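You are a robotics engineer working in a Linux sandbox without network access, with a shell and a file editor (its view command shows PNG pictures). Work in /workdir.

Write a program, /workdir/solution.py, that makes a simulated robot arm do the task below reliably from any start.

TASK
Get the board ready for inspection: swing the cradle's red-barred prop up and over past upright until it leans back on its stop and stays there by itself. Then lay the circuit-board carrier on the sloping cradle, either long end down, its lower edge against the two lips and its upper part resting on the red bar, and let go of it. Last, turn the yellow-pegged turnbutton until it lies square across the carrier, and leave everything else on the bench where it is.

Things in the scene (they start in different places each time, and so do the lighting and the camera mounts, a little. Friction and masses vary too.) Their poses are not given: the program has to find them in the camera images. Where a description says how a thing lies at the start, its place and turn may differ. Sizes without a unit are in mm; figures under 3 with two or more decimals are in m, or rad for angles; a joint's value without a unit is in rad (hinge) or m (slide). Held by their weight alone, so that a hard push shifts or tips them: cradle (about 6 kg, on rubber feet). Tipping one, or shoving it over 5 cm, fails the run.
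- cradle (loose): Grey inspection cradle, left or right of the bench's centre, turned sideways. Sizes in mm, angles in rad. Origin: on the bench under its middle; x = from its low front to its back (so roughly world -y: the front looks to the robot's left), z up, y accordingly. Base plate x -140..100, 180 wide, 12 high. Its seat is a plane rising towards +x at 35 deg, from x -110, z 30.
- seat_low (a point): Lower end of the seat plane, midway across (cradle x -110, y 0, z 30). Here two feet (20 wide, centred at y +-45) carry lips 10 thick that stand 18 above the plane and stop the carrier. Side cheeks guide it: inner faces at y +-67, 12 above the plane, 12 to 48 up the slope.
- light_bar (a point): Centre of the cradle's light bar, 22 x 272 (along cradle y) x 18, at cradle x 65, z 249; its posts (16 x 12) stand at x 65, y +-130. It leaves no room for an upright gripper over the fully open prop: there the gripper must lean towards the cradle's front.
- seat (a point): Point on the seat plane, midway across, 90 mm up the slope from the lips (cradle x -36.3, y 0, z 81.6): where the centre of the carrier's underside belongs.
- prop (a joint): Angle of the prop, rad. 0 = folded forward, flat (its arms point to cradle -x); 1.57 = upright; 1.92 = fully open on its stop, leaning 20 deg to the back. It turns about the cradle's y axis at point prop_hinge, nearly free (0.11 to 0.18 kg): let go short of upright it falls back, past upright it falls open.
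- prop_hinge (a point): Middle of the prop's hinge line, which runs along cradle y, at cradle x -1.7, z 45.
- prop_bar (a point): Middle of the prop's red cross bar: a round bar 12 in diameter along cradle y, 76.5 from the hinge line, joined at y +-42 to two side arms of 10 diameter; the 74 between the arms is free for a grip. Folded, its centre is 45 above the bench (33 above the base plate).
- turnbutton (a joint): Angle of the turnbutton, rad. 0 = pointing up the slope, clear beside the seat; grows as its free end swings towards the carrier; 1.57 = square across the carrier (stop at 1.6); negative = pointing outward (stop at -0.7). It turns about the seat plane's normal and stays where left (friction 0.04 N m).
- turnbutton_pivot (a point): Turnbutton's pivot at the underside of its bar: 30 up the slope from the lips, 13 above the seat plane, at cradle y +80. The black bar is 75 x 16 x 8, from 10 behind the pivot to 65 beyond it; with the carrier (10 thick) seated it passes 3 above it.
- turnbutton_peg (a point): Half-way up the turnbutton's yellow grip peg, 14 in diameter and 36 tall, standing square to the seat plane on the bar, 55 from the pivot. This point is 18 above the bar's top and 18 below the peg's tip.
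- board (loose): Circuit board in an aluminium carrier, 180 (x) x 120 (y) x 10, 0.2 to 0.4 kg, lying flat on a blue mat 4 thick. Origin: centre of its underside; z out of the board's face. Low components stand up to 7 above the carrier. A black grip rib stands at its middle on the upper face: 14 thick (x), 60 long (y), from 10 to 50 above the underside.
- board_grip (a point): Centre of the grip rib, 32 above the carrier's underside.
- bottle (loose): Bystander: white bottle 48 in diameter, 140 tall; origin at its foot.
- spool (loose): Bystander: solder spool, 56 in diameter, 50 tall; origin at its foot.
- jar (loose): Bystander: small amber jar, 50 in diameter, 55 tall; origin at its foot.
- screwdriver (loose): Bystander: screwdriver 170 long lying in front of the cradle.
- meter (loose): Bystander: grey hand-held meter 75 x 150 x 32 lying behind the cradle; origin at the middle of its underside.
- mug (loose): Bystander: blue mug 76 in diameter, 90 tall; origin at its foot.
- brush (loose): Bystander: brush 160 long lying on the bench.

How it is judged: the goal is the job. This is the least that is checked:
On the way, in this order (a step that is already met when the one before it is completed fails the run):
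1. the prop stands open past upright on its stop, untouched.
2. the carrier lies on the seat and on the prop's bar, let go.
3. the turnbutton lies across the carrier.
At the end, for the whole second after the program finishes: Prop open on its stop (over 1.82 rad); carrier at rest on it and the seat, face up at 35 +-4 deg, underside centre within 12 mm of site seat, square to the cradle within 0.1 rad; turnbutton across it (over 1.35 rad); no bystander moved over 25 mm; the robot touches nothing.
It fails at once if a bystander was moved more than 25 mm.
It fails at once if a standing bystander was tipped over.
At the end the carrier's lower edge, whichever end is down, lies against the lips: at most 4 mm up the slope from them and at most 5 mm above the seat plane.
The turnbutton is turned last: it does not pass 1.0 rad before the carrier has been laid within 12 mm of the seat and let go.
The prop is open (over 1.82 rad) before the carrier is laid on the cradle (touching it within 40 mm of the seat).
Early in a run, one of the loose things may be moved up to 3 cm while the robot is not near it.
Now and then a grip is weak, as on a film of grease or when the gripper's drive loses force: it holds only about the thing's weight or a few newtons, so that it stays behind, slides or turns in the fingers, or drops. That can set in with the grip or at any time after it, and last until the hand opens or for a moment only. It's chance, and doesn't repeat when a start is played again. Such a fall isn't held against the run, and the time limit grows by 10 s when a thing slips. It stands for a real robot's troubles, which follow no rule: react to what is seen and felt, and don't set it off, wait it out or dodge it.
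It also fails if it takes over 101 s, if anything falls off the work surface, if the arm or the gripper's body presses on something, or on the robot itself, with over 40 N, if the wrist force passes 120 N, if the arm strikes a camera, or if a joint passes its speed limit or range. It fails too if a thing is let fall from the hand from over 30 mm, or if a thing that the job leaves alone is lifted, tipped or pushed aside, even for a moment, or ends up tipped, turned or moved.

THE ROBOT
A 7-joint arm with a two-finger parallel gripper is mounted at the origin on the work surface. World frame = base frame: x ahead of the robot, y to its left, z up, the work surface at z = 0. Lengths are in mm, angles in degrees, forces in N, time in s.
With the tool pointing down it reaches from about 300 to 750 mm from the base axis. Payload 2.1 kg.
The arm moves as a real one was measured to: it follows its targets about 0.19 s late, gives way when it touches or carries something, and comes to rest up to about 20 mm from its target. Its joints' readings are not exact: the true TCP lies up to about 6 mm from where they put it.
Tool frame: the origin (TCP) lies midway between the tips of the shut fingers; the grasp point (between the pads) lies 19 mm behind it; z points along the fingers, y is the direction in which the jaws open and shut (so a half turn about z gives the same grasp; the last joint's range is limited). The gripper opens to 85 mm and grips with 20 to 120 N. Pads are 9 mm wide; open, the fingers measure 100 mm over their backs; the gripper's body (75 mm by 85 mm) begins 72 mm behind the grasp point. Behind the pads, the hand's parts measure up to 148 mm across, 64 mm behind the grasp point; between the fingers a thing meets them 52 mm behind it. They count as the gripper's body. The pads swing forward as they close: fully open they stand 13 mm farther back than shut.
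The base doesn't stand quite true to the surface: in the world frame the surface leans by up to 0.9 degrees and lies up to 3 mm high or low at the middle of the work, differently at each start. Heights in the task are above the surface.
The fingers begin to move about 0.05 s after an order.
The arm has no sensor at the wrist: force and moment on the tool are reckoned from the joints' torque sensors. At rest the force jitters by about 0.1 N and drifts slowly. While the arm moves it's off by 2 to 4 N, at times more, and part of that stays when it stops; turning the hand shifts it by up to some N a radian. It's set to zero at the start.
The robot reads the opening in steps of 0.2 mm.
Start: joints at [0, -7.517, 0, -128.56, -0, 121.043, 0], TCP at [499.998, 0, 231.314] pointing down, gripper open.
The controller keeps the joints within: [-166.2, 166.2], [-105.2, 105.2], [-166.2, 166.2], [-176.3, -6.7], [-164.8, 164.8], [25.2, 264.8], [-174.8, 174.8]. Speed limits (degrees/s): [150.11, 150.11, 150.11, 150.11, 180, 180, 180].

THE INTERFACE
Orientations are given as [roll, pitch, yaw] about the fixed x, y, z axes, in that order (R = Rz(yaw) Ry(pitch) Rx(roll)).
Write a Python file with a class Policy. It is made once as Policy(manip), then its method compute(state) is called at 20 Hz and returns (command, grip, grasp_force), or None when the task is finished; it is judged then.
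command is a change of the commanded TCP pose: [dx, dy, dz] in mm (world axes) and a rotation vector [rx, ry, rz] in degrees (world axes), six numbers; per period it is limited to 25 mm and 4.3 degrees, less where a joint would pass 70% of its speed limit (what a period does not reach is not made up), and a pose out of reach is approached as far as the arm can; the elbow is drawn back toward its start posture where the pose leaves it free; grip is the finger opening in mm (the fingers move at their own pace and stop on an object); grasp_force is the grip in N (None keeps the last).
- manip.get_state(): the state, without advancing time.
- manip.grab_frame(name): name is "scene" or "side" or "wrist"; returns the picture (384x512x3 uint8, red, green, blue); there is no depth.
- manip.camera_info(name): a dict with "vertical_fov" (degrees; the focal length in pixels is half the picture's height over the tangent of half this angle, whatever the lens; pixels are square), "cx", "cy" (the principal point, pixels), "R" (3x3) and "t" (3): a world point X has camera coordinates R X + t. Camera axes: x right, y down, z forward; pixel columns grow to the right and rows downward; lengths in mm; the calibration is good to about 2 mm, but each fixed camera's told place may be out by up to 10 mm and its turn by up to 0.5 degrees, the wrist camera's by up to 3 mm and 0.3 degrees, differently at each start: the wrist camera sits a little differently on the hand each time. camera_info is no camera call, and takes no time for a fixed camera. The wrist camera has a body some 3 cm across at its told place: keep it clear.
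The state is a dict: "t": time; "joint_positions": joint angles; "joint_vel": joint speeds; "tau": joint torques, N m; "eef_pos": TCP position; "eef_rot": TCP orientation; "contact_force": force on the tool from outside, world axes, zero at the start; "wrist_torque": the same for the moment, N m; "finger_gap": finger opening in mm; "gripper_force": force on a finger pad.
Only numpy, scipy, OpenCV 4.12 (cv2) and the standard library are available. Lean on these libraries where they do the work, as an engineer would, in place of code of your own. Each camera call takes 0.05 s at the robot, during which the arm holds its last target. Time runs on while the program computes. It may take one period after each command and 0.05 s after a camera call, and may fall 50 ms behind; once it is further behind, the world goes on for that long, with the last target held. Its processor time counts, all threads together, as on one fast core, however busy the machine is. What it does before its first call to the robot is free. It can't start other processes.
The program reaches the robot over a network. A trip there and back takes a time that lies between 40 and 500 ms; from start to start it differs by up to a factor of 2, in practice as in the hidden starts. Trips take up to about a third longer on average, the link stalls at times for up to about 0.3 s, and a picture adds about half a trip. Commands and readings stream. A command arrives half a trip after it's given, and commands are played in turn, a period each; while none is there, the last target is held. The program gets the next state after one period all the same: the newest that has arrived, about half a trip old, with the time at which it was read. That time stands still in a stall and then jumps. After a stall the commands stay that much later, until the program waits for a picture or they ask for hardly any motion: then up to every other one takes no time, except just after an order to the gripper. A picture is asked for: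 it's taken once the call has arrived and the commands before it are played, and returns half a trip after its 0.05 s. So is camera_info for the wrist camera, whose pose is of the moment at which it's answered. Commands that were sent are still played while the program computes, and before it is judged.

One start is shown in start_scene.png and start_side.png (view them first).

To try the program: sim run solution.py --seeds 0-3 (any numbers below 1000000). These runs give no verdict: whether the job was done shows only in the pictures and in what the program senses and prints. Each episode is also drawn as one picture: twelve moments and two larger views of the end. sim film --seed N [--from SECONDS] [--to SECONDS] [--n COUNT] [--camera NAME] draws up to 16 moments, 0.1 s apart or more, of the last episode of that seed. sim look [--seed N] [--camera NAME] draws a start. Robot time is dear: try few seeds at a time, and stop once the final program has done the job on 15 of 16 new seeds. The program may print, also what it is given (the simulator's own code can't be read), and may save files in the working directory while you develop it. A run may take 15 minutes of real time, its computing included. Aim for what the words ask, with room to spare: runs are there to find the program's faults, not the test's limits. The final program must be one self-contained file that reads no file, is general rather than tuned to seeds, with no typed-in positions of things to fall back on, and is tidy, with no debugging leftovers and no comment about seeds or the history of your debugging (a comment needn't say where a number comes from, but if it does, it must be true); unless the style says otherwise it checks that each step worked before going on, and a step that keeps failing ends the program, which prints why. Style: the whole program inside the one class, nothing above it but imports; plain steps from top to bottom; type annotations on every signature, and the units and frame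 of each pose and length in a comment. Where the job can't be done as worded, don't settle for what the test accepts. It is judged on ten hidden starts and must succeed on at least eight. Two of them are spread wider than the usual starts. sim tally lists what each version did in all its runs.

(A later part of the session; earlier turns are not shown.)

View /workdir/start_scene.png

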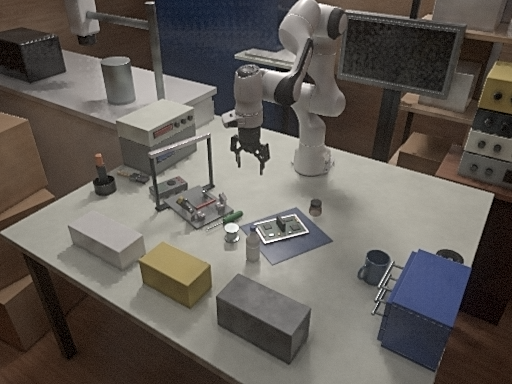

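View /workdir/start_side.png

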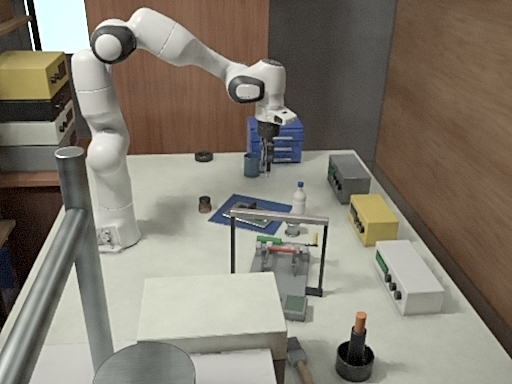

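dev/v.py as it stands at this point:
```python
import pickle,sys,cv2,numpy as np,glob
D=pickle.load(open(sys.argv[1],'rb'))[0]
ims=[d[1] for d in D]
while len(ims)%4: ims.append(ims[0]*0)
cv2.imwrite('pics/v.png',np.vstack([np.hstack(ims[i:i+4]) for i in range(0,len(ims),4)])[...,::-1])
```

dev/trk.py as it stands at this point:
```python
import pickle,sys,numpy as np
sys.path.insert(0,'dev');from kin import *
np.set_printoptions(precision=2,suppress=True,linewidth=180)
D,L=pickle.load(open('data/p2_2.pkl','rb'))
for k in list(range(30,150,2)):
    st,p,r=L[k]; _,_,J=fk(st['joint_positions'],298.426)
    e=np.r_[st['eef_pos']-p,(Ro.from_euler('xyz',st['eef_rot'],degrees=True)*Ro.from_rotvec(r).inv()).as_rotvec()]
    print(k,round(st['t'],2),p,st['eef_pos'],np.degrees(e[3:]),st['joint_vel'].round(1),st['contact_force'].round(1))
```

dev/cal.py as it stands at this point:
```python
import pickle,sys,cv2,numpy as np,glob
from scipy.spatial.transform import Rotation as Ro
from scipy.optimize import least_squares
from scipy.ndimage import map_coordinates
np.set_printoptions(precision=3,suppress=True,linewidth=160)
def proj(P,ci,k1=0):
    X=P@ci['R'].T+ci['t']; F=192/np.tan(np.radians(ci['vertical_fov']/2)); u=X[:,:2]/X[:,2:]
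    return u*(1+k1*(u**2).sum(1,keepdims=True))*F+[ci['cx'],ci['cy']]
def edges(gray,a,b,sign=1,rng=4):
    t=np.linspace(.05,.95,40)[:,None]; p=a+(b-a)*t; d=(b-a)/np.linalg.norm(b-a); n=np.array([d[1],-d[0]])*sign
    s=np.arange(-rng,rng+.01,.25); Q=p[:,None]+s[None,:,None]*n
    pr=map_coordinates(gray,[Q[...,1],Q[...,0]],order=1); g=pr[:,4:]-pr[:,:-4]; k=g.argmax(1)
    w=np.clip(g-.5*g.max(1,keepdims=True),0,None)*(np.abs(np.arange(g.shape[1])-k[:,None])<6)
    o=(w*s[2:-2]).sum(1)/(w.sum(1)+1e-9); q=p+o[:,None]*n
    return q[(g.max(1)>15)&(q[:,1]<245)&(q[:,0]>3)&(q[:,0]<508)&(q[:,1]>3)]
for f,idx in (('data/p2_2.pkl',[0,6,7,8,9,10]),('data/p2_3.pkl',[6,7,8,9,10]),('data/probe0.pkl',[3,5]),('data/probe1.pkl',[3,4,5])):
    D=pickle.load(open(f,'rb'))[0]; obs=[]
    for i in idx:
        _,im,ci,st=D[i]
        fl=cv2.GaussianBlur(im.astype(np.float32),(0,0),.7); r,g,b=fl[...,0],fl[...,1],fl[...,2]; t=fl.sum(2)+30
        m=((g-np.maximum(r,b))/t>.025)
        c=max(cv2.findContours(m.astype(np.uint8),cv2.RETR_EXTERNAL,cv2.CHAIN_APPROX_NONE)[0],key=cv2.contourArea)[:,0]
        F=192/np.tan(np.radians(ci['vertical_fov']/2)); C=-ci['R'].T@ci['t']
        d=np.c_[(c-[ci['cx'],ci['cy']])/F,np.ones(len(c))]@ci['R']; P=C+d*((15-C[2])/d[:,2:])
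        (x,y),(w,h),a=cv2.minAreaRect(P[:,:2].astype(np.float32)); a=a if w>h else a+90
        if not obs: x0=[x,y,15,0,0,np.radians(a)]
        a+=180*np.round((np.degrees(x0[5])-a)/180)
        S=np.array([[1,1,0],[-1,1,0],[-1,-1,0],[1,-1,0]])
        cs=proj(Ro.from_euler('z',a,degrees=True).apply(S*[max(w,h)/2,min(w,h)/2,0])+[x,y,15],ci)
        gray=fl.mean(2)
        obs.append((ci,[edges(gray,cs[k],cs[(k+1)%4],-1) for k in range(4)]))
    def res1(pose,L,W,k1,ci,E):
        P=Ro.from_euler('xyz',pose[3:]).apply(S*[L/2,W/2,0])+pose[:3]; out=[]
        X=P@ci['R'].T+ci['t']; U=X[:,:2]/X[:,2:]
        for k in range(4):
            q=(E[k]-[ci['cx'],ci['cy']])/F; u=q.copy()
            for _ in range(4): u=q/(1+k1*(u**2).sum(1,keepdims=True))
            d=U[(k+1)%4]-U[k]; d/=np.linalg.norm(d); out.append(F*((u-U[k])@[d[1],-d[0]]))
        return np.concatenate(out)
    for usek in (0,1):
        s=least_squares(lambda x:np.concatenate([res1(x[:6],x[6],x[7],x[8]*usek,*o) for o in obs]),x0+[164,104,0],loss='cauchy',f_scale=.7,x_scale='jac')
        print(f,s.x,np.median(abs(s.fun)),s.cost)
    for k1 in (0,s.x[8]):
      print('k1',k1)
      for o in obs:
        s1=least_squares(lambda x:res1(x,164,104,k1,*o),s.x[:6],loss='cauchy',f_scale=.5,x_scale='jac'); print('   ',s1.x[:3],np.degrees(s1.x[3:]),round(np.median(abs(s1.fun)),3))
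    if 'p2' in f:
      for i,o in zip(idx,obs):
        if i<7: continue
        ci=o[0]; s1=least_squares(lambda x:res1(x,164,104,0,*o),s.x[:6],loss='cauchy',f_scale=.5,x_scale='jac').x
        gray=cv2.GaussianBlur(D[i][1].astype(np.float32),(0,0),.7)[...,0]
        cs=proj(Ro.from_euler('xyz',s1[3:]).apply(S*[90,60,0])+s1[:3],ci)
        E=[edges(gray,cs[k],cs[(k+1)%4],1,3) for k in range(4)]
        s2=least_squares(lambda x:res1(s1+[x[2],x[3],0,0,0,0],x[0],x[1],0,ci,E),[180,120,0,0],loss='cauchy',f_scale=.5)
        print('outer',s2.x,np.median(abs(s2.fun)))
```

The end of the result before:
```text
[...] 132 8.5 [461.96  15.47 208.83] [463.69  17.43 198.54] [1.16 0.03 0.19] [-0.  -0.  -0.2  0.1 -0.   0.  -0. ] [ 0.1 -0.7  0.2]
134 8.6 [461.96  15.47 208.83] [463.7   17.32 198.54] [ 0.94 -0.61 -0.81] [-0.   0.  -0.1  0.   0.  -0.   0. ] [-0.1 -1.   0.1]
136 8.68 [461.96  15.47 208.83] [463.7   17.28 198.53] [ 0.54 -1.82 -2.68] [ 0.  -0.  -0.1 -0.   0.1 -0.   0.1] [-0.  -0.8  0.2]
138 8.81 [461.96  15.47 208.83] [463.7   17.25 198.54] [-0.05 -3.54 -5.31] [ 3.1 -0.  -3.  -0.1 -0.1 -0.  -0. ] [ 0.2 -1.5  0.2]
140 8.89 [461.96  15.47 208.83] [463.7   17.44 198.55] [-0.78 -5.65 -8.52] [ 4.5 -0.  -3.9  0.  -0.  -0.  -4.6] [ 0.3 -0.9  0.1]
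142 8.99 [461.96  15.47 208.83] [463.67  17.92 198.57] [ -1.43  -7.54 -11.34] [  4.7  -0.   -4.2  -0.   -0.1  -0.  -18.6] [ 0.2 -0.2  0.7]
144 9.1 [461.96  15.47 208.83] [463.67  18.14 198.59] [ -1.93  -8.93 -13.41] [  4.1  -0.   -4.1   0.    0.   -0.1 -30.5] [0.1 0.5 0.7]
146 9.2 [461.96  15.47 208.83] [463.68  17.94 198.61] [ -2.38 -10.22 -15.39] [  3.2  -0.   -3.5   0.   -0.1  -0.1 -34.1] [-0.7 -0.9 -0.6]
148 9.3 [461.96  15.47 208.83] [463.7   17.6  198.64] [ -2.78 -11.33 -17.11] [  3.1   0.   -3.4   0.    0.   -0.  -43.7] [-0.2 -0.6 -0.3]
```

```bash
cd /workdir; rm pics/look_*; for s in $(seq 4 23); do sim look --seed $s; done > /tmp/l.txt; python3 - <<'E'
import cv2,numpy as np
fs=[l.split()[-1] for l in open('/tmp/l.txt')]
ims=[cv2.resize(cv2.imread(f)[120:330,110:430],None,fx=1.5,fy=1.5) for f in fs]
for i,m in enumerate(ims): cv2.putText(m,str(i+4),(5,20),0,.7,(0,255,255),2)
cv2.imwrite('pics/v.png',np.vstack([np.hstack(ims[i:i+4]) for i in range(0,20,4)]))
E
```

View /workdir/pics/v.png

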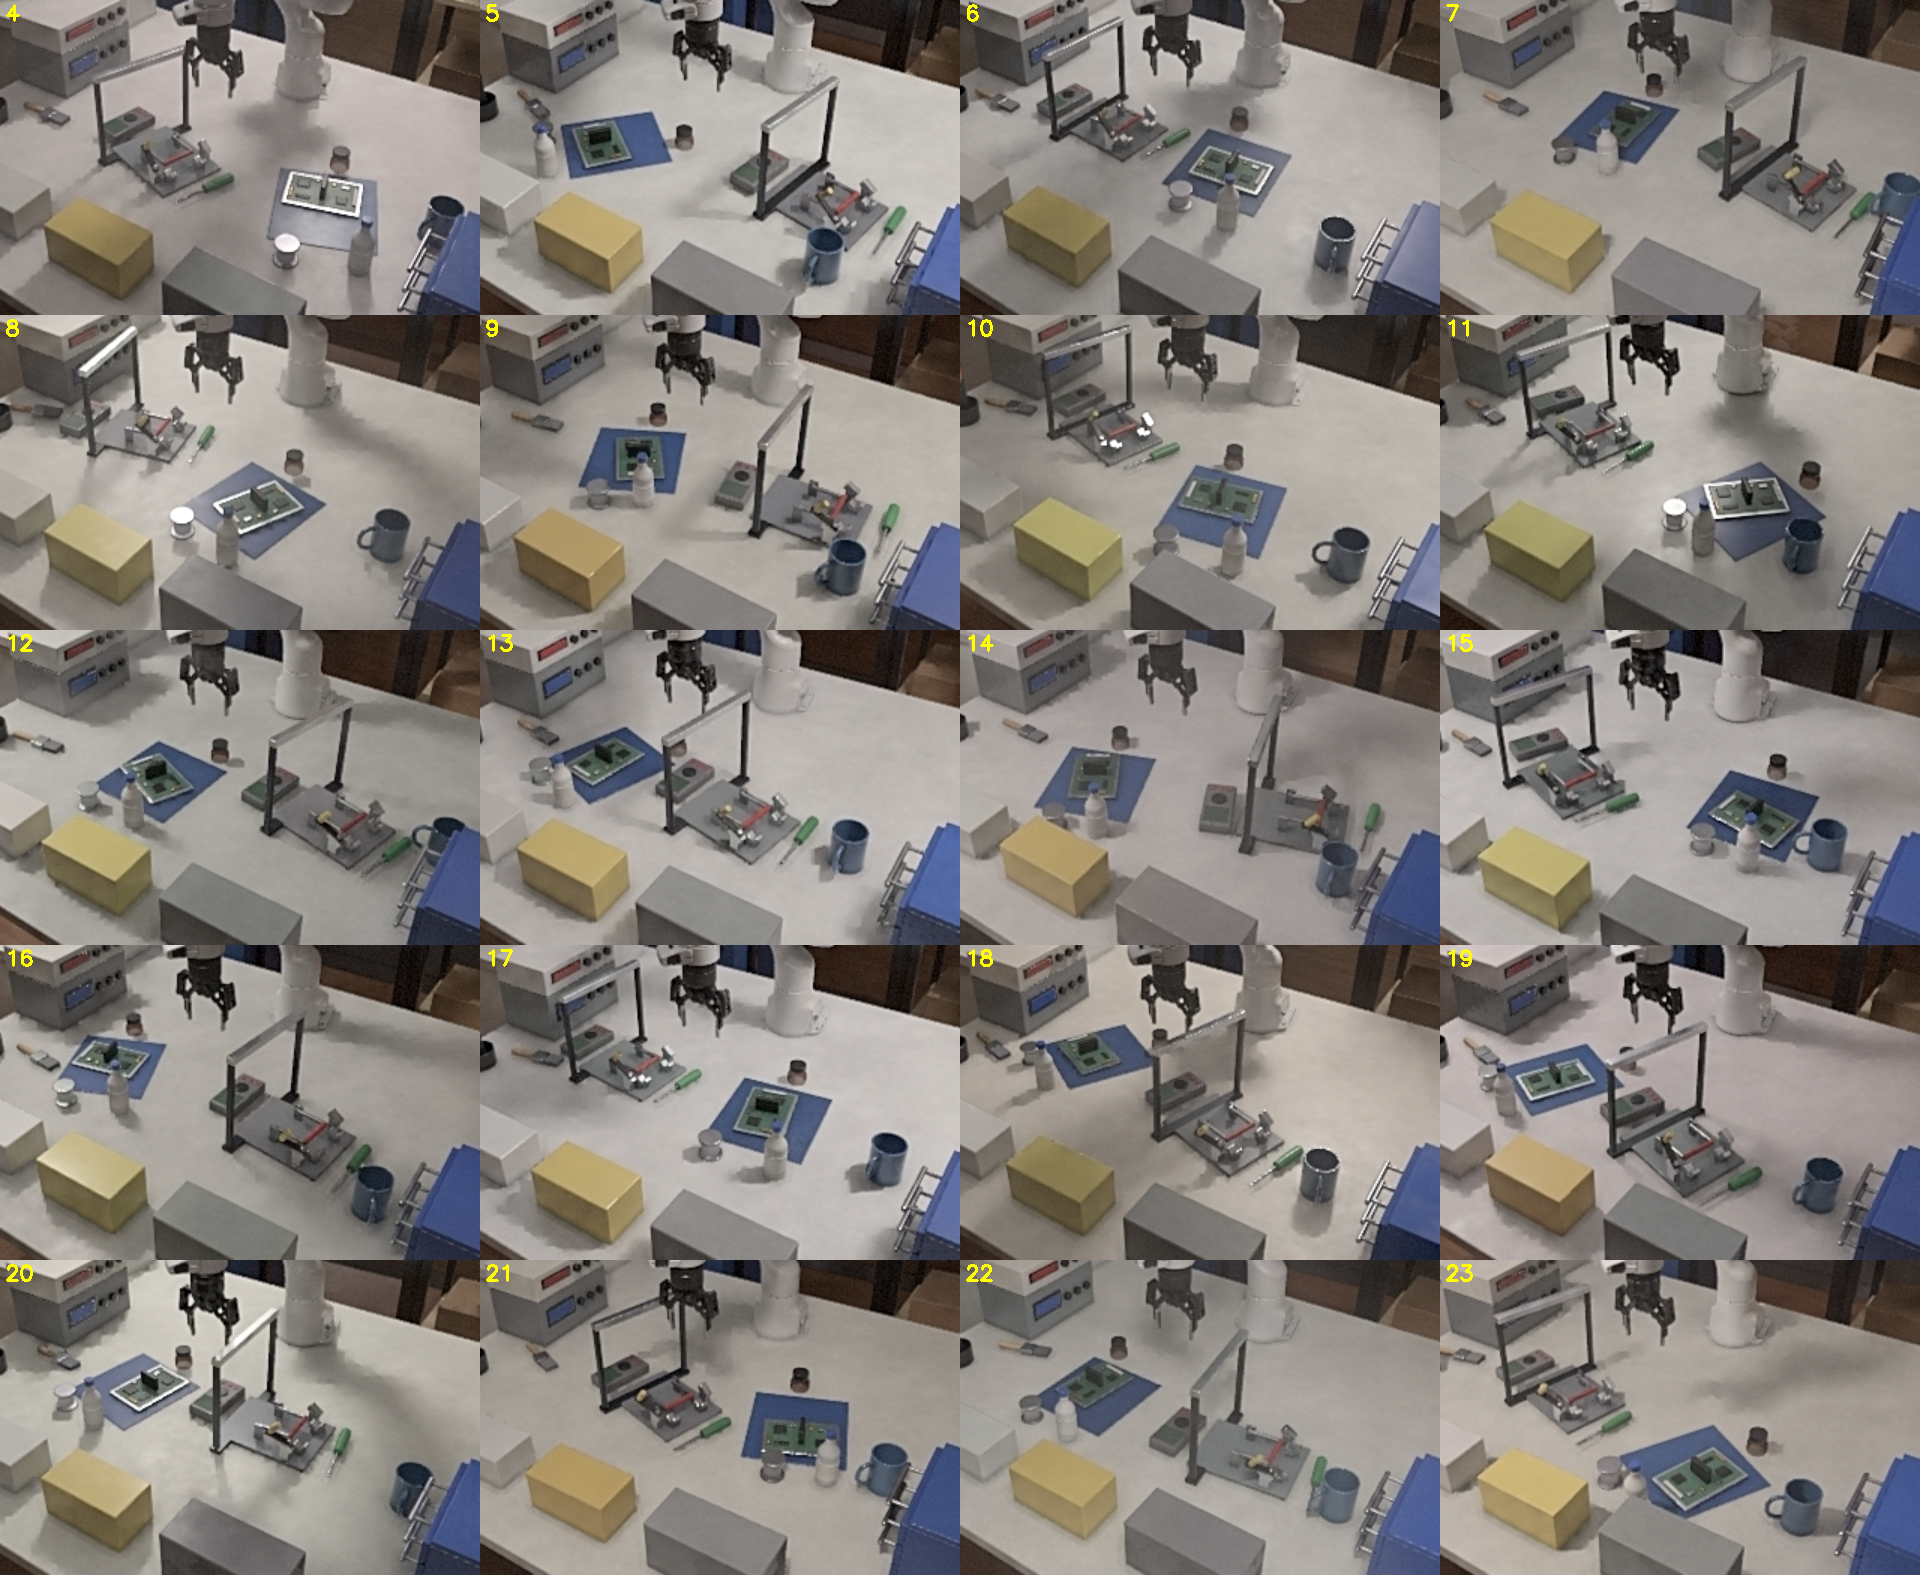

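```bash
cd /workdir; cat > solution.py <<'E'
from collections.abc import Callable, Generator, Sequence
from typing import Any

import cv2
import numpy as np
from scipy.ndimage import map_coordinates
from scipy.optimize import least_squares
from scipy.spatial.transform import Rotation


class Policy:
    """Opens the cradle's prop, lays the carrier on the cradle and closes the turnbutton.

    Lengths are in mm, angles in degrees, forces in N and times in s. A pose is a 4x4 matrix that
    maps a thing's own frame into the world frame, unless its comment names another. Frames:
      cradle   on the bench under its middle, x from front to back, z up
      slope    midway between the lips on the seat plane, x up the slope, z out of the plane
      carrier  centre of the underside, x along the long side, z out of the face
      tool     at the fingertips, y along the jaws' travel, z along the fingers
    Everything is measured with the wrist camera from close by, so that the errors of the joint
    readings largely cancel. Steps are generators that yield one command per period.
    """

    Command = tuple[list[float], float, float]  # pose change (mm, deg, world), opening, grip force
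    Step = Generator[Command, None, Any]
    View = tuple[np.ndarray, np.ndarray]  # white-balanced RGB picture, camera pose (world)

    # Cradle
    SLOPE_ORIGIN = (-110.0, 0.0, 30.0)  # mm, cradle frame
    SLOPE_ANGLE = 35.0  # deg
    HINGE = (-1.7, 0.0, 45.0)  # mm, cradle frame
    PROP_LENGTH = 76.5  # mm, hinge line to red bar
    PROP_OPEN = 110.0  # deg, on its stop
    BAR_RADIUS, BAR_LENGTH = 6.0, 84.0  # mm
    SEAT = (90.0, 0.0, 0.0)  # mm, slope frame
    PIVOT = (30.0, 80.0, 39.0)  # mm, slope frame: the turnbutton's axis, level with mid-peg
    PEG_ARM, PEG_RADIUS, PEG_LENGTH = 55.0, 7.0, 36.0  # mm

    # Carrier, mm in its own frame: corners of the green face, and where the rib is gripped
    FACE = np.array([[83, 53, 10.5], [-83, 53, 10.5], [-83, -53, 10.5], [83, -53, 10.5]])
    RIB_GRIP = (0.0, 0.0, 35.0)
    RIB_THICKNESS = 14.0

    # Robot
    PERIOD = 0.05  # s
    LAG_PERIODS = 8  # from giving a command to reading its effect
    TRIM_GAIN = 0.09  # share of the pose error added to the trim in each period
    PAD_DEPTH = 19.0  # mm, from the fingertips back to the grasp point
    BLOCKED_FORCE = 30.0  # N, change of force at which a move is broken off
    TRAVEL_HEIGHT = 310.0  # mm, world z of the fingertips that clears the light bar
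    SURVEY_POINTS = ((500, 0, 400), (500, 260, 400), (500, -220, 400))  # mm, world
    ATTEMPTS = 4

    def __init__(self, manip: Any) -> None:
        self.manip = manip
        info = manip.camera_info("wrist")
        self.state = manip.get_state()
        focal = 192.0 / np.tan(np.radians(info["vertical_fov"] / 2))  # pixels
        self.lens = np.array([[focal, 0, info["cx"]], [0, focal, info["cy"]], [0, 0, 1]])
        camera = np.linalg.inv(self.pose(info["t"], Rotation.from_matrix(info["R"])))
        self.mount = np.linalg.inv(self.tool()) @ camera  # camera pose, tool frame

        self.goal = self.tool()  # where the tool is wanted
        self.sent = self.tool()  # sum of all commands given
        self.trim = np.zeros(6)  # offset against sag and friction: mm and deg, world axes
        self.trimmed_at = -1.0  # s, time of the last reading that went into the trim
        self.opening, self.grip_force = 85.0, 20.0

        self.cradle: np.ndarray | None = None  # pose
        self.carrier: np.ndarray | None = None  # pose
        self.script = self.job()

    def compute(self, state: dict[str, Any]) -> Command | None:
        self.state = state
        try:
            return next(self.script, None)
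        except RuntimeError as reason:
            print(f"Stopped at {state['t']:.1f} s: {reason}")
            return None

    # ---------------------------------------------------------------- the job

    def job(self) -> Step:
        yield from self.survey()
        yield from self.measure_cradle()
        yield from self.repeat("opening the prop", self.open_prop)
        yield from self.repeat("laying the carrier", self.lay_carrier)
        yield from self.repeat("turning the turnbutton", self.turn_button)
        print(f"Done at {self.state['t']:.1f} s.")

    def repeat(self, name: str, step: Callable[[], Step]) -> Step:
        """Runs a step, which returns what went wrong or None, until it has worked."""
        for _ in range(self.ATTEMPTS):
            fault = yield from step()
            if fault is None:
                return
            print(f"{self.state['t']:.1f} s, {name}: {fault}")
        raise RuntimeError(f"{name} failed {self.ATTEMPTS} times")

    def survey(self) -> Step:
        """Looks down from high up until the cradle and the carrier are roughly known."""
        for point in self.SURVEY_POINTS:
            yield from self.move(self.pose(point, Rotation.from_euler("x", 180, degrees=True)))
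            view = yield from self.look()
            if self.cradle is None:
                self.cradle = self.spot_cradle(view)
            if self.carrier is None:
                self.carrier = self.spot_carrier(view)
            if self.cradle is not None and self.carrier is not None:
                return
        raise RuntimeError(f"the {'cradle' if self.cradle is None else 'carrier'} is not in sight")

    def measure_cradle(self) -> Step:
        """Measures the cradle's pose from two close views of the folded red bar."""
        yield from self.move(self.front_waypoint())
        for _ in range(self.ATTEMPTS):
            yield from self.move(self.bar_grasp(0, lean=33) @ self.pose((0, 0, -130)))
            first = yield from self.look()
            yield from self.move(self.bar_grasp(0) @ self.pose((0, 0, -80)))
            second = yield from self.look()
            spotted = self.spot_cradle(second)
            if spotted is not None:
                self.cradle = spotted
            cradle = self.fit_cradle([first, second], 0)
            if cradle is not None:
                self.cradle = cradle
                return
        raise RuntimeError("the red bar could not be measured")

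    def open_prop(self) -> Step:
        """Grips the red bar, carries it round the hinge to the stop and lets go."""
        self.opening = 38.0
        yield from self.move(self.bar_grasp(0) @ self.pose((0, 0, -45)), speed=150)
        if (yield from self.approach(self.bar_grasp(0))):
            if (yield from self.grip(20.0, 2 * self.BAR_RADIUS)):
                yield from self.follow(lambda u: self.bar_grasp(u * self.PROP_OPEN), 3.2,
                                       stop=lambda: self.state["finger_gap"] < 5)
                yield from self.wait(self.LAG_PERIODS)
        yield from self.release(34.0)
        yield from self.back_off(60)

        yield from self.move(self.rib_grasp(self.seat()) @ self.pose((0, 0, -105)))
        view = yield from self.look()
        cradle = self.fit_cradle([view], self.PROP_OPEN)
        if cradle is None:
            yield from self.measure_cradle()
            return "the bar is not on its stop"
        self.cradle = cradle
        return None

    def lay_carrier(self) -> Step:
        """Fetches the carrier from wherever it lies, seats it and checks how it lies."""
        fault = yield from self.pick_carrier()
        if fault is None:
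            fault = yield from self.place_carrier()
        return fault

    def pick_carrier(self) -> Step:
        """Grips the rib and lifts the carrier a little, to see that the grip holds."""
        yield from self.measure_carrier()
        grasp = self.rib_grasp(self.carrier)
        self.opening = 48.0
        yield from self.move(grasp @ self.pose((0, 0, -65)), speed=150)
        fault = "the fingers missed the rib"
        if (yield from self.approach(grasp)) and (yield from self.grip(100.0, self.RIB_THICKNESS)):
            yield from self.move(grasp @ self.pose((0, 0, -28)), speed=60)
            if self.fit_held_carrier((yield from self.look())) is not None:
                return None
            fault = "the carrier slipped in the fingers"
            yield from self.move(grasp, speed=60)
            yield from self.wait(self.LAG_PERIODS)
        yield from self.release(48.0)
        yield from self.back_off(70)
        return fault

    def measure_carrier(self) -> Step:
        """Measures the carrier's pose from above, searching the bench if it is not there."""
        for _ in range(self.ATTEMPTS):
            yield from self.travel(self.rib_grasp(self.carrier) @ self.pose((0, 0, -150)))
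            view = yield from self.look()
            self.carrier = self.find_carrier(view)
            if self.carrier is not None:
                return
            self.carrier = self.spot_carrier(view)
            if self.carrier is None:
                yield from self.move(self.raised(self.goal, self.TRAVEL_HEIGHT))
                yield from self.survey()
        raise RuntimeError("the carrier could not be measured")

    def place_carrier(self) -> Step:
        """Carries the carrier to the seat, lowers it, slides it down to the lips and lets go."""
        slope = self.slope()
        yield from self.travel(self.rib_grasp(self.seat() @ self.pose((25, 0, 70))), loaded=True)
        view = yield from self.look()
        held = self.fit_held_carrier(view, most_slip=25.0)
        if held is None:
            yield from self.release(48.0)
            yield from self.back_off(60)
            return "the carrier was lost on the way"

        def holding_at(offset: Sequence[float]) -> np.ndarray:
            """Tool pose that holds the carrier at an offset (mm, slope frame) from the seat."""
            return self.seat() @ self.pose(offset) @ np.linalg.inv(held)

        yield from self.approach(holding_at((10, 0, 22)))
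        yield from self.press(-slope[:3, 2] - 0.2 * slope[:3, 0], 45, 5.0)
        yield from self.press(-slope[:3, 0], 25, 10.0)
        yield from self.release(48.0)
        yield from self.back_off(120)

        self.carrier = self.find_carrier((yield from self.look()))
        if self.carrier is None:
            self.carrier = self.seat()
            return "the carrier is not to be seen on the seat"
        return self.seating_fault(self.carrier)

    def seating_fault(self, carrier: np.ndarray) -> str | None:
        """What is wrong with the way a carrier with this pose lies on the cradle, if anything."""
        error = self.difference(self.nearest_end(np.linalg.inv(self.seat()) @ carrier), np.eye(4))
        if np.any(np.abs(error) > (3.5, 8, 6, 3.5, 3.5, 4)):
            return f"the carrier lies off the seat by {np.round(error, 1)} (mm, deg)"
        return None

    def turn_button(self) -> Step:
        """Grips the peg, carries it round the pivot until the bar lies across, and lets go."""
        self.opening = 34.0
        yield from self.move(self.peg_grasp(0) @ self.pose((0, 0, -75)))
        start, offset = self.find_peg((yield from self.look()))

        def grasp_at(angle: float) -> np.ndarray:
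            return self.pose(offset) @ self.peg_grasp(angle)

        yield from self.move(grasp_at(start) @ self.pose((0, 0, -50)), speed=150)
        if (yield from self.approach(grasp_at(start))):
            if (yield from self.grip(20.0, 2 * self.PEG_RADIUS)):
                yield from self.follow(lambda u: grasp_at(start + u * (90 - start)), 3.0)
                yield from self.settle()
        yield from self.release(32.0)
        yield from self.back_off(90)

        angle, _ = self.find_peg((yield from self.look()))
        return None if angle > 84 else f"the turnbutton stands at {angle:.0f} deg"

    # ---------------------------------------------------------------- places and grasps

    def slope(self) -> np.ndarray:
        tilt = Rotation.from_euler("y", -self.SLOPE_ANGLE, degrees=True)
        return self.cradle @ self.pose(self.SLOPE_ORIGIN, tilt)

    def seat(self) -> np.ndarray:
        """Pose of the carrier where it belongs."""
        return self.slope() @ self.pose(self.SEAT)

    def bar_centre(self, angle: float) -> np.ndarray:
        """Middle of the red bar (mm, cradle frame) at a prop angle."""
        arm = Rotation.from_euler("y", angle, degrees=True).apply((-self.PROP_LENGTH, 0, 0))
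        return self.HINGE + arm

    def peg_centre(self, angle: float) -> np.ndarray:
        """Middle of the peg (mm, slope frame) at a turnbutton angle."""
        arm = Rotation.from_euler("z", -angle, degrees=True).apply((self.PEG_ARM, 0, 0))
        return self.PIVOT + arm

    def grasp(self, frame: np.ndarray) -> np.ndarray:
        """Tool pose with the grasp point at a frame's origin, fingers along -z, jaws along x."""
        turn = Rotation.from_euler("xz", (180, 90), degrees=True)
        return frame @ self.pose((0, 0, -self.PAD_DEPTH), turn)

    def bar_grasp(self, angle: float, lean: float | None = None) -> np.ndarray:
        """Tool pose on the red bar. The hand leans to the front to pass under the light bar."""
        if lean is None:
            lean = np.interp(angle, (0, self.PROP_OPEN), (15, 30))
        tilt = Rotation.from_euler("y", -lean, degrees=True)
        return self.grasp(self.cradle @ self.pose(self.bar_centre(angle), tilt))

    def rib_grasp(self, carrier: np.ndarray) -> np.ndarray:
        """Tool pose on the rib of a carrier with this pose, from the side that suits the wrist."""
        ends = self.nearest_end(np.linalg.inv(self.cradle) @ carrier)
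        return self.grasp(self.cradle @ ends @ self.pose(self.RIB_GRIP))

    def peg_grasp(self, angle: float) -> np.ndarray:
        """Tool pose on the peg, with the jaws along its path and so clear of the carrier's rib."""
        turn = Rotation.from_euler("z", min(90 - angle, 100), degrees=True)
        return self.grasp(self.slope() @ self.pose(self.peg_centre(angle) + (0, 0, 9), turn))

    def front_waypoint(self) -> np.ndarray:
        """Upright tool pose high above the cradle's front, clear of the light bar."""
        return self.grasp(self.cradle @ self.pose((-90, 0, self.TRAVEL_HEIGHT + self.PAD_DEPTH)))

    # ---------------------------------------------------------------- moving

    def tool(self) -> np.ndarray:
        """The tool's pose as last read."""
        turn = Rotation.from_euler("xyz", self.state["eef_rot"], degrees=True)
        return self.pose(self.state["eef_pos"], turn)

    def force(self) -> np.ndarray:
        """Force on the tool, world axes."""
        return np.array(self.state["contact_force"], float)

    def command(self) -> Command:
        """This period's command: the change that brings the arm's target to goal plus trim."""
        change = self.difference(self.shifted(self.goal, self.trim), self.sent)
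        change /= max(1.0, np.linalg.norm(change[:3]) / 24, np.linalg.norm(change[3:]) / 4.2)
        self.sent = self.shifted(self.sent, change)
        return change.tolist(), self.opening, self.grip_force

    def adjust_trim(self, ignore: np.ndarray | None = None) -> None:
        """Integrates the pose error, but for its part along the unit vector `ignore` (world)."""
        if self.state["t"] == self.trimmed_at:
            return
        self.trimmed_at = self.state["t"]
        error = self.difference(self.goal, self.tool())
        if ignore is not None:
            error[:3] -= ignore * (error[:3] @ ignore)
        limit = np.array((30, 30, 30, 5, 5, 5))  # mm and deg
        self.trim = np.clip(self.trim + self.TRIM_GAIN * error, -limit, limit)

    def wait(self, periods: int) -> Step:
        for _ in range(periods):
            yield self.command()

    def follow(self, path: Callable[[float], np.ndarray], duration: float,
               stop: Callable[[], bool] = lambda: False, across: np.ndarray | None = None) -> Step:
        """Leads the goal smoothly along path(0..1). Returns False if it was broken off.

        With `across`, a unit vector (world), errors across that direction are trimmed on the way.
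        """
        unloaded = self.force()
        for u in np.linspace(0, 1, int(duration / self.PERIOD) + 2)[1:]:
            if stop() or np.linalg.norm(self.force() - unloaded) > self.BLOCKED_FORCE:
                return False
            self.goal = path(u * u * (3 - 2 * u))
            if across is not None:
                self.adjust_trim(across)
            yield self.command()
        return True

    def move(self, target: np.ndarray, speed: float = 250.0) -> Step:
        """Straight move through free space to a tool pose, at a mean speed in mm/s."""
        start, change = self.goal, self.difference(target, self.goal)
        duration = 0.2 + max(np.linalg.norm(change[:3]) / speed, np.linalg.norm(change[3:]) / 55)
        if not (yield from self.follow(lambda u: self.shifted(start, u * change), duration)):
            raise RuntimeError("the arm ran into something")

    def travel(self, target: np.ndarray, loaded: bool = False) -> Step:
        """Moves to a tool pose by way of a height that clears what stands in between."""
        ends = np.array([self.goal[:, 3], target[:, 3]]) @ np.linalg.inv(self.cradle).T  # cradle
        if np.linalg.norm(ends[0, :2] - ends[1, :2]) > 90:
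            height = self.TRAVEL_HEIGHT if ends[:, 0].max() > -20 else 200.0  # mm, world z
            speed = 200.0 if loaded else 280.0
            for pose, end in zip((self.goal, target), ends):
                waypoint = self.raised(pose, height)
                if np.linalg.norm(end[:2] - (-60, 0)) < 90:
                    waypoint[:2, 3] = self.front_waypoint()[:2, 3]
                yield from self.move(waypoint, speed)
        yield from self.move(target, speed=180)

    def settle(self) -> Step:
        """Trims until the tool stands at the goal, as nearly as the joints' friction allows."""
        yield from self.wait(self.LAG_PERIODS)
        for _ in range(24):
            error = self.difference(self.goal, self.tool())
            if np.linalg.norm(error[:3]) < 1.5 and np.linalg.norm(error[3:]) < 0.7:
                return
            self.adjust_trim()
            yield self.command()

    def approach(self, target: np.ndarray) -> Step:
        """Slow, trimmed straight move to a tool pose. Returns False if the way was blocked."""
        yield from self.wait(self.LAG_PERIODS)
        start, change = self.goal, self.difference(target, self.goal)
        distance = np.linalg.norm(change[:3])
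        unloaded = self.force()
        arrived = yield from self.follow(
            lambda u: self.shifted(start, u * change), 0.3 + distance / 45,
            stop=lambda: np.linalg.norm(self.force() - unloaded) > 12, across=change[:3] / distance)
        if arrived:
            yield from self.settle()
        return arrived

    def press(self, direction: np.ndarray, reach: float, force: float) -> Step:
        """Creeps along a direction (world) until it is resisted by a force. Returns if it was."""
        direction = direction / np.linalg.norm(direction)
        unloaded = self.force()
        stride = 0.8  # mm per period
        for _ in range(int(reach / stride)):
            if (unloaded - self.force()) @ direction > force:
                return True
            self.goal = self.pose(stride * direction) @ self.goal
            yield self.command()
        return False

    def back_off(self, distance: float) -> Step:
        """Draws the hand back along its fingers."""
        start = self.goal
        yield from self.follow(lambda u: start @ self.pose((0, 0, -u * distance)),
                               0.4 + distance / 150)

    def grip(self, force: float, thickness: float) -> Step:
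        """Shuts the fingers. Returns whether they stopped on something of the given thickness."""
        self.opening, self.grip_force = 0.0, force
        yield from self.wait_for_fingers()
        return abs(self.state["finger_gap"] - thickness) < 4

    def release(self, opening: float) -> Step:
        self.opening = opening
        yield from self.wait_for_fingers()

    def wait_for_fingers(self) -> Step:
        """Waits until fresh readings show that the fingers have stopped."""
        yield from self.wait(self.LAG_PERIODS)
        for _ in range(15):
            before = self.state
            yield from self.wait(3)
            fresh = self.state["t"] > before["t"] + 0.1
            if fresh and abs(self.state["finger_gap"] - before["finger_gap"]) < 0.5:
                return

    # ---------------------------------------------------------------- seeing

    def look(self) -> Step:
        """Lets the arm come to rest and returns a view from the wrist camera."""
        yield from self.wait(self.LAG_PERIODS)
        picture = self.manip.grab_frame("wrist").astype(np.float32)
        self.state = self.manip.get_state()
        return self.balanced(picture), self.tool() @ self.mount

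    @staticmethod
    def balanced(picture: np.ndarray) -> np.ndarray:
        """The picture smoothed, and scaled so that its greyish parts come out neutral."""
        pixels = picture[::4, ::4].reshape(-1, 3)
        grey = pixels[(np.ptp(pixels, axis=1) < 0.2 * pixels.max(axis=1)) & (pixels[:, 1] > 60)]
        tint = np.median(grey / grey.mean(axis=1, keepdims=True), axis=0) if len(grey) else 1
        return cv2.GaussianBlur(picture / tint, (0, 0), 0.7)

    @staticmethod
    def colour(view: View, name: str) -> tuple[np.ndarray, np.ndarray]:
        """How strongly each pixel shows a colour, and the mask of pixels that have it."""
        red, green, blue = cv2.split(view[0])
        if name == "red":
            excess, least = red - np.maximum(green, blue), 0.11
        elif name == "green":
            excess, least = green - np.maximum(red, blue), 0.022
        else:
            excess, least = np.minimum(red, green) - blue, 0.07
        return excess, (excess > least * (red + green + blue + 30)).astype(np.uint8)

    def blobs(self, view: View, name: str) -> list[np.ndarray]:
        """Convex outlines (pixels) of the patches of a colour, largest first."""
        mask = cv2.morphologyEx(self.colour(view, name)[1], cv2.MORPH_OPEN, np.ones((2, 2)))
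        mask = cv2.morphologyEx(mask, cv2.MORPH_CLOSE, np.ones((7, 7)))
        contours, _ = cv2.findContours(mask, cv2.RETR_EXTERNAL, cv2.CHAIN_APPROX_SIMPLE)
        hulls = sorted(map(cv2.convexHull, contours), key=cv2.contourArea, reverse=True)
        return [hull[:, 0].astype(np.float32) for hull in hulls if cv2.contourArea(hull) > 100]

    def project(self, points: np.ndarray, camera: np.ndarray) -> np.ndarray:
        """Pixels of points (mm, world) for a camera pose."""
        rays = (points - camera[:3, 3]) @ camera[:3, :3] @ self.lens.T
        return rays[:, :2] / rays[:, 2:]

    def footprint(self, outline: np.ndarray, camera: np.ndarray,
                  height: float) -> tuple[np.ndarray, float, float]:
        """Pose (x along the long side), length and width of an outline laid at a world height."""
        rays = np.c_[outline, np.ones(len(outline))] @ np.linalg.inv(self.lens).T @ camera[:3, :3].T
        points = camera[:3, 3] + rays * (height - camera[2, 3]) / rays[:, 2:]
        centre, sides, yaw = cv2.minAreaRect(points[:, :2].astype(np.float32))
        turn = Rotation.from_euler("z", yaw + 90 * (sides[1] > sides[0]), degrees=True)
        return self.nearest_end(self.pose((*centre, height), turn)), max(sides), min(sides)

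    def spot_cradle(self, view: View) -> np.ndarray | None:
        """Rough pose of the cradle, from the folded red bar."""
        for outline in self.blobs(view, "red"):
            bar, length, width = self.footprint(outline, view[1], self.HINGE[2])
            if 72 < length < 110 and width < 24:
                quarter_turn = self.pose(turn=Rotation.from_euler("z", -90, degrees=True))
                return bar @ quarter_turn @ self.pose(-self.bar_centre(0))
        return None

    def spot_carrier(self, view: View) -> np.ndarray | None:
        """Rough pose of the carrier, from as much of its green face as shows."""
        for outline in self.blobs(view, "green"):
            face, length, width = self.footprint(outline, view[1], 15.0)
            if 100 < length < 280 and 70 < width < 180:
                return face @ self.pose((0, 0, -self.FACE[0, 2]))
        return None

    def fit_cradle(self, views: list[View], angle: float) -> np.ndarray | None:
        """The cradle's pose from the red bar at a prop angle, or None if the bar is not there."""
        along_y = Rotation.from_euler("x", 90, degrees=True)
        bar = self.apply(self.pose(self.bar_centre(angle), along_y),
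                         self.cylinder(self.BAR_RADIUS, self.BAR_LENGTH))
        play = (20, 20, 5 if len(views) > 1 else 0.3, 0, 0, 10)
        cradle, support = self.fit_outline(bar, self.cradle, play, views, "red")
        return cradle if support > 0.7 else None

    def find_carrier(self, view: View) -> np.ndarray | None:
        """Pose of a carrier that lies face up, level or not, or None if there is none in view."""
        for outline in self.blobs(view, "green")[:2]:
            if len(outline) < 4:
                continue
            corners = cv2.approxPolyN(outline[:, None], 4).reshape(-1, 2).astype(float)
            guesses = []
            for order in (corners, np.roll(corners, 1, 0), corners[::-1], np.roll(corners[::-1], 1, 0)):
                _, turns, shifts, errors = cv2.solvePnPGeneric(
                    self.FACE, np.ascontiguousarray(order), self.lens, None, flags=cv2.SOLVEPNP_SQPNP)
                for turn, shift, error in zip(turns, shifts, errors.ravel()):
                    guess = view[1] @ self.pose(shift.ravel(), Rotation.from_rotvec(turn.ravel()))
                    if guess[2, 2] > 0.6 and -40 < guess[2, 3] < 160:
                        guesses.append((error, guess))
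            if guesses:
                guess = min(guesses, key=lambda entry: entry[0])[1]
                carrier, support = self.fit_outline(self.FACE, guess, [20] * 6, [view], "green")
                if support > 0.6:
                    return carrier
        return None

    def fit_held_carrier(self, view: View, most_slip: float = 6.0) -> np.ndarray | None:
        """Pose (tool frame) of the gripped carrier, or None if it has slid more than most_slip."""
        if abs(self.state["finger_gap"] - self.RIB_THICKNESS) > 4:
            return None
        nominal = np.linalg.inv(self.grasp(self.pose(self.RIB_GRIP)))  # carrier, tool frame
        carrier, support = self.fit_outline(self.FACE, self.tool() @ nominal, (5, 10, 10, 3, 0.3, 1),
                                            [view], "green", reaches=(24, 10, 4, 3))
        held = np.linalg.inv(self.tool()) @ carrier
        return held if support > 0.35 and held[2, 3] - nominal[2, 3] < most_slip else None

    def find_peg(self, view: View) -> tuple[float, np.ndarray]:
        """The turnbutton's angle, and how far the peg is seen off its circle (mm, world)."""
        shape = self.cylinder(self.PEG_RADIUS, self.PEG_LENGTH)
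        slope, mask = self.slope(), self.colour(view, "yellow")[1]

        def overlap(angle: float) -> float:
            pixels = self.project(self.apply(slope, shape + self.peg_centre(angle)), view[1])
            hull = cv2.convexHull(np.round(pixels).astype(np.int32))
            return cv2.mean(mask, cv2.fillConvexPoly(np.zeros_like(mask), hull, 1))[0]

        guess = slope @ self.pose(self.peg_centre(max(np.arange(-44, 98, 3), key=overlap)))
        peg, support = self.fit_outline(shape, guess, (5, 5, 0, 0, 0, 0), [view], "yellow")
        if support < 0.4:
            raise RuntimeError("the yellow peg is not in sight")
        arm = (np.linalg.inv(slope) @ peg)[:3, 3] - self.PIVOT
        angle = float(np.degrees(np.arctan2(-arm[1], arm[0])))
        return angle, peg[:3, 3] - self.apply(slope, self.peg_centre(angle))

    def fit_outline(self, shape: np.ndarray, guess: np.ndarray, play: Sequence[float],
                    views: list[View], name: str,
                    reaches: Sequence[int] = (12, 5, 3)) -> tuple[np.ndarray, float]:
        """Fits the outline of a convex shape (points, own frame) to the edges of a colour.

        `play` says how far the pose may be from the guess (mm and deg, own axes; 0 is fixed), and
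        `reaches` how far edges are sought in each round (pixels). Returns the pose and the share
        of its outline that lies on such edges.
        """
        free = np.flatnonzero(play)
        basis = np.diag(np.array(play, float))[:, free]
        colours = [self.colour(view, name) for view in views]

        def posed(x: np.ndarray) -> np.ndarray:
            return guess @ self.shifted(np.eye(4), basis @ x)

        def misfit(x: np.ndarray) -> np.ndarray:
            points = self.apply(posed(x), shape)
            return np.concatenate([
                np.sum((self.project(weights @ points, view[1]) - edges) * normals, axis=1)
                for view, (weights, edges, normals, _) in zip(views, matches)] + [x])

        x = np.zeros(len(free))
        for reach in reaches:
            matches = [self.match_edges(self.apply(posed(x), shape), view[1], *colour, reach)
                       for view, colour in zip(views, colours)]
            x = least_squares(misfit, x, loss="cauchy", f_scale=reach / 4, max_nfev=12).x
        on_edge = np.sum(np.abs(misfit(x)[:-len(x)]) < 1.5)
        return posed(x), on_edge / sum(match[3] for match in matches)

    def match_edges(self, points: np.ndarray, camera: np.ndarray, excess: np.ndarray, mask: np.ndarray,
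                    reach: int) -> tuple[np.ndarray, np.ndarray, np.ndarray, int]:
        """Seeks the colour's edge across the outline of some points (mm, world).

        Returns for each place with an edge its weights on the points, the edge's pixel and the
        outward normal, and then the number of places tried.
        """
        pixels = self.project(points, camera)
        hull = cv2.convexHull(pixels.astype(np.float32), returnPoints=False).ravel()
        sides = pixels[np.roll(hull, -1)] - pixels[hull]
        lengths = np.linalg.norm(sides, axis=1)
        places = np.linspace(0, lengths.sum(), 150, endpoint=False)
        side = np.searchsorted(np.cumsum(lengths), places, side="right")
        remaining = ((np.cumsum(lengths)[side] - places) / lengths[side])[:, None]
        corner = np.eye(len(points))
        weights = remaining * corner[hull[side]] + (1 - remaining) * corner[np.roll(hull, -1)[side]]
        normals = (sides[:, ::-1] * (1, -1) / lengths[:, None])[side]
        starts = self.project(weights @ points, camera)

        offsets = np.arange(-reach - 2, reach + 2.1, 0.5)  # pixels
        probes = (starts[:, None] + offsets[:, None] * normals[:, None]).T[::-1]
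        strength = map_coordinates(excess, probes, order=1, mode="nearest").T
        inside = map_coordinates(mask, probes, order=0).T
        fall = (strength[:, 2:-6] - strength[:, 6:-2]) * inside[:, :-8]
        peak = fall.max(axis=1, keepdims=True)
        near_peak = np.abs(offsets[4:-4] - offsets[4:-4][fall.argmax(axis=1), None]) <= 2
        pull = np.maximum(fall - 0.5 * peak, 0) * near_peak + 1e-9
        edges = starts + normals * (pull @ offsets[4:-4] / pull.sum(axis=1))[:, None]
        found = peak[:, 0] > 4
        return weights[found], edges[found], normals[found], len(places)

    # ---------------------------------------------------------------- geometry

    @staticmethod
    def pose(position: Sequence[float] = (0, 0, 0), turn: Rotation | None = None) -> np.ndarray:
        matrix = np.eye(4)
        matrix[:3, 3] = position
        if turn is not None:
            matrix[:3, :3] = turn.as_matrix()
        return matrix

    @staticmethod
    def apply(pose: np.ndarray, points: np.ndarray) -> np.ndarray:
        return points @ pose[:3, :3].T + pose[:3, 3]

    @staticmethod
    def difference(target: np.ndarray, start: np.ndarray) -> np.ndarray:
        """Shift (mm) and rotation vector (deg) from start to target, in their parent's axes."""
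        turn = Rotation.from_matrix(target[:3, :3] @ start[:3, :3].T)
        return np.r_[target[:3, 3] - start[:3, 3], turn.as_rotvec(degrees=True)]

    def shifted(self, pose: np.ndarray, change: np.ndarray) -> np.ndarray:
        """The pose after a change of the kind that `difference` returns."""
        turn = Rotation.from_rotvec(change[3:], degrees=True) * Rotation.from_matrix(pose[:3, :3])
        return self.pose(pose[:3, 3] + change[:3], turn)

    def raised(self, pose: np.ndarray, height: float) -> np.ndarray:
        """The pose lifted to at least a world height."""
        return self.pose((0, 0, max(height - pose[2, 3], 0))) @ pose

    @staticmethod
    def nearest_end(pose: np.ndarray) -> np.ndarray:
        """The pose or its half turn about its own z, whichever has x nearer to its parent's x."""
        return pose if pose[0, 0] >= 0 else pose @ np.diag((-1.0, -1.0, 1.0, 1.0))

    @staticmethod
    def cylinder(radius: float, length: float) -> np.ndarray:
        """Points on both rims of a cylinder along z, centred on the origin (mm)."""
        angles = np.linspace(0, 2 * np.pi, 20, endpoint=False)
        return np.array([(radius * np.cos(angle), radius * np.sin(angle), z)
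                         for z in (-length / 2, length / 2) for angle in angles])
E
cat > dev/off.py <<'E'
import pickle,sys,cv2,numpy as np,time
sys.path.insert(0,'.')
from solution import Policy
np.set_printoptions(precision=2,suppress=True,linewidth=160)
class M:
    def __init__(s,d): s.d=d
    def camera_info(s,n): return s.d[2]
    def get_state(s): return s.d[3]
def six(T): return None if T is None else Policy.difference(T,np.eye(4))
for f in ('data/p2_2.pkl','data/p2_3.pkl'):
    D=pickle.load(open(f,'rb'))[0]; P=Policy(M(D[0])); V=[]
    for d in D:
        P.state=d[3]; V.append((P.balanced(d[1].astype(np.float32)),P.tool()@P.mount))
    for v in V[:6]: print('spot',six(P.spot_cradle(v)),six(P.spot_carrier(v)))
    for L in (84,86,88,90):
      P.BAR_LENGTH=L; print(L)
      for ii in ([2,3],[3,5],[2,5],[2,3,4,5]):
        P.cradle=P.spot_cradle(V[ii[-1]]); t=time.time(); c=P.fit_cradle([V[i] for i in ii],0); print(' ',ii,six(c),round(time.time()-t,3))
      from scipy.spatial.transform import Rotation
      bar=P.apply(P.pose(P.bar_centre(0),Rotation.from_euler('x',90,degrees=True)),P.cylinder(6,L))
      print('  single',[(round(P.fit_outline(bar,c,(20,20,50,0,0,10),[V[i]],'red')[0][2,3],1)) for i in (2,3,4,5)])
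    P.cradle=c
    for v in V[2:5]:
        try: print('peg',P.find_peg(v))
        except RuntimeError as e: print(e)
    for v in V[6:]:
        t=time.time(); c=P.find_carrier(v); print('car',c[:3,3],c[:3,2]*57.3,round(time.time()-t,3))
E
python3 dev/off.py
```

```text
spot [ 404.12 -165.03    0.     -0.     -0.   -107.9 ] [570.8  172.38   4.5    0.     0.   -37.73]
spot [ 402.97 -166.21    0.     -0.     -0.   -108.19] [597.33 149.13   4.5    0.     0.    52.86]
spot [ 403.95 -165.01    0.     -0.     -0.   -107.81] None
spot [ 405.26 -163.9     0.     -0.     -0.   -108.46] None
spot [ 400.23 -161.03    0.     -0.     -0.   -108.23] None
spot [ 403.08 -163.7     0.     -0.     -0.   -108.16] None
84
  [2, 3] [ 399.64 -165.76   -2.87   -0.     -0.   -108.54] 0.027
  [3, 5] [ 400.23 -163.73   -0.01   -0.     -0.   -108.33] 0.025
  [2, 5] [ 398.06 -167.47  -14.87   -0.     -0.   -108.4 ] 0.021
  [2, 3, 4, 5] [ 400.12 -164.25   -1.27   -0.     -0.   -108.32] 0.037
  single [np.float64(-1.1), np.float64(6.4), np.float64(15.4), np.float64(-3.0)]
86
  [2, 3] [ 400.72 -166.1    -2.85   -0.     -0.   -108.51] 0.024
  [3, 5] [ 401.42 -164.1     0.05   -0.     -0.   -108.32] 0.021
  [2, 5] [ 399.19 -167.75  -14.5    -0.     -0.   -108.37] 0.022
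  [2, 3, 4, 5] [ 401.3  -164.62   -1.26   -0.     -0.   -108.28] 0.028
  single [np.float64(1.8), np.float64(7.6), np.float64(10.8), np.float64(-4.5)]
88
  [2, 3] [ 401.72 -166.43   -2.83   -0.     -0.   -108.5 ] 0.018
  [3, 5] [ 401.81 -164.32   -0.15   -0.     -0.   -108.35] 0.016
  [2, 5] [ 400.36 -167.99  -13.99   -0.     -0.   -108.33] 0.021
  [2, 3, 4, 5] [ 401.09 -164.55   -1.27   -0.     -0.   -108.27] 0.03
  single [np.float64(2.5), np.float64(3.2), np.float64(4.5), np.float64(1.7)]
90
  [2, 3] [ 401.87 -166.52   -2.93   -0.     -0.   -108.51] 0.017
  [3, 5] [ 400.97 -164.05   -0.15   -0.     -0.   -108.35] 0.02
  [2, 5] [ 401.34 -168.38  -14.24   -0.     -0.   -108.3 ] 0.024
  [2, 3, 4, 5] [ 401.19 -164.67   -1.47   -0.     -0.   -108.29] 0.026
  single [np.float64(-3.2), np.float64(-1.7), np.float64(-2.1), np.float64(-2.2)]
peg (-3.4307455429902585, array([-0.44, -1.75,  1.26]))
peg (-5.414476633964588, array([-0.19, -0.93,  0.66]))
peg (-1.8605747405854187, array([ 0.06,  0.2 , -0.14]))
car [567.94 173.01   0.87] [-1.09  3.87 57.16] 0.022
car [566.15 174.7    2.28] [-0.65  2.32 57.25] 0.019
car [566.04 173.05   0.17] [ 2.44  3.93 57.11] 0.018
Traceback (most recent call last):
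  File "/workdir/dev/off.py", line 27, in <module>
    t=time.time(); c=P.find_carrier(v); print('car',c[:3,3],c[:3,2]*57.3,round(time.time()-t,3))
                                                    ~^^^^^^
TypeError: 'NoneType' object is not subscriptable
```

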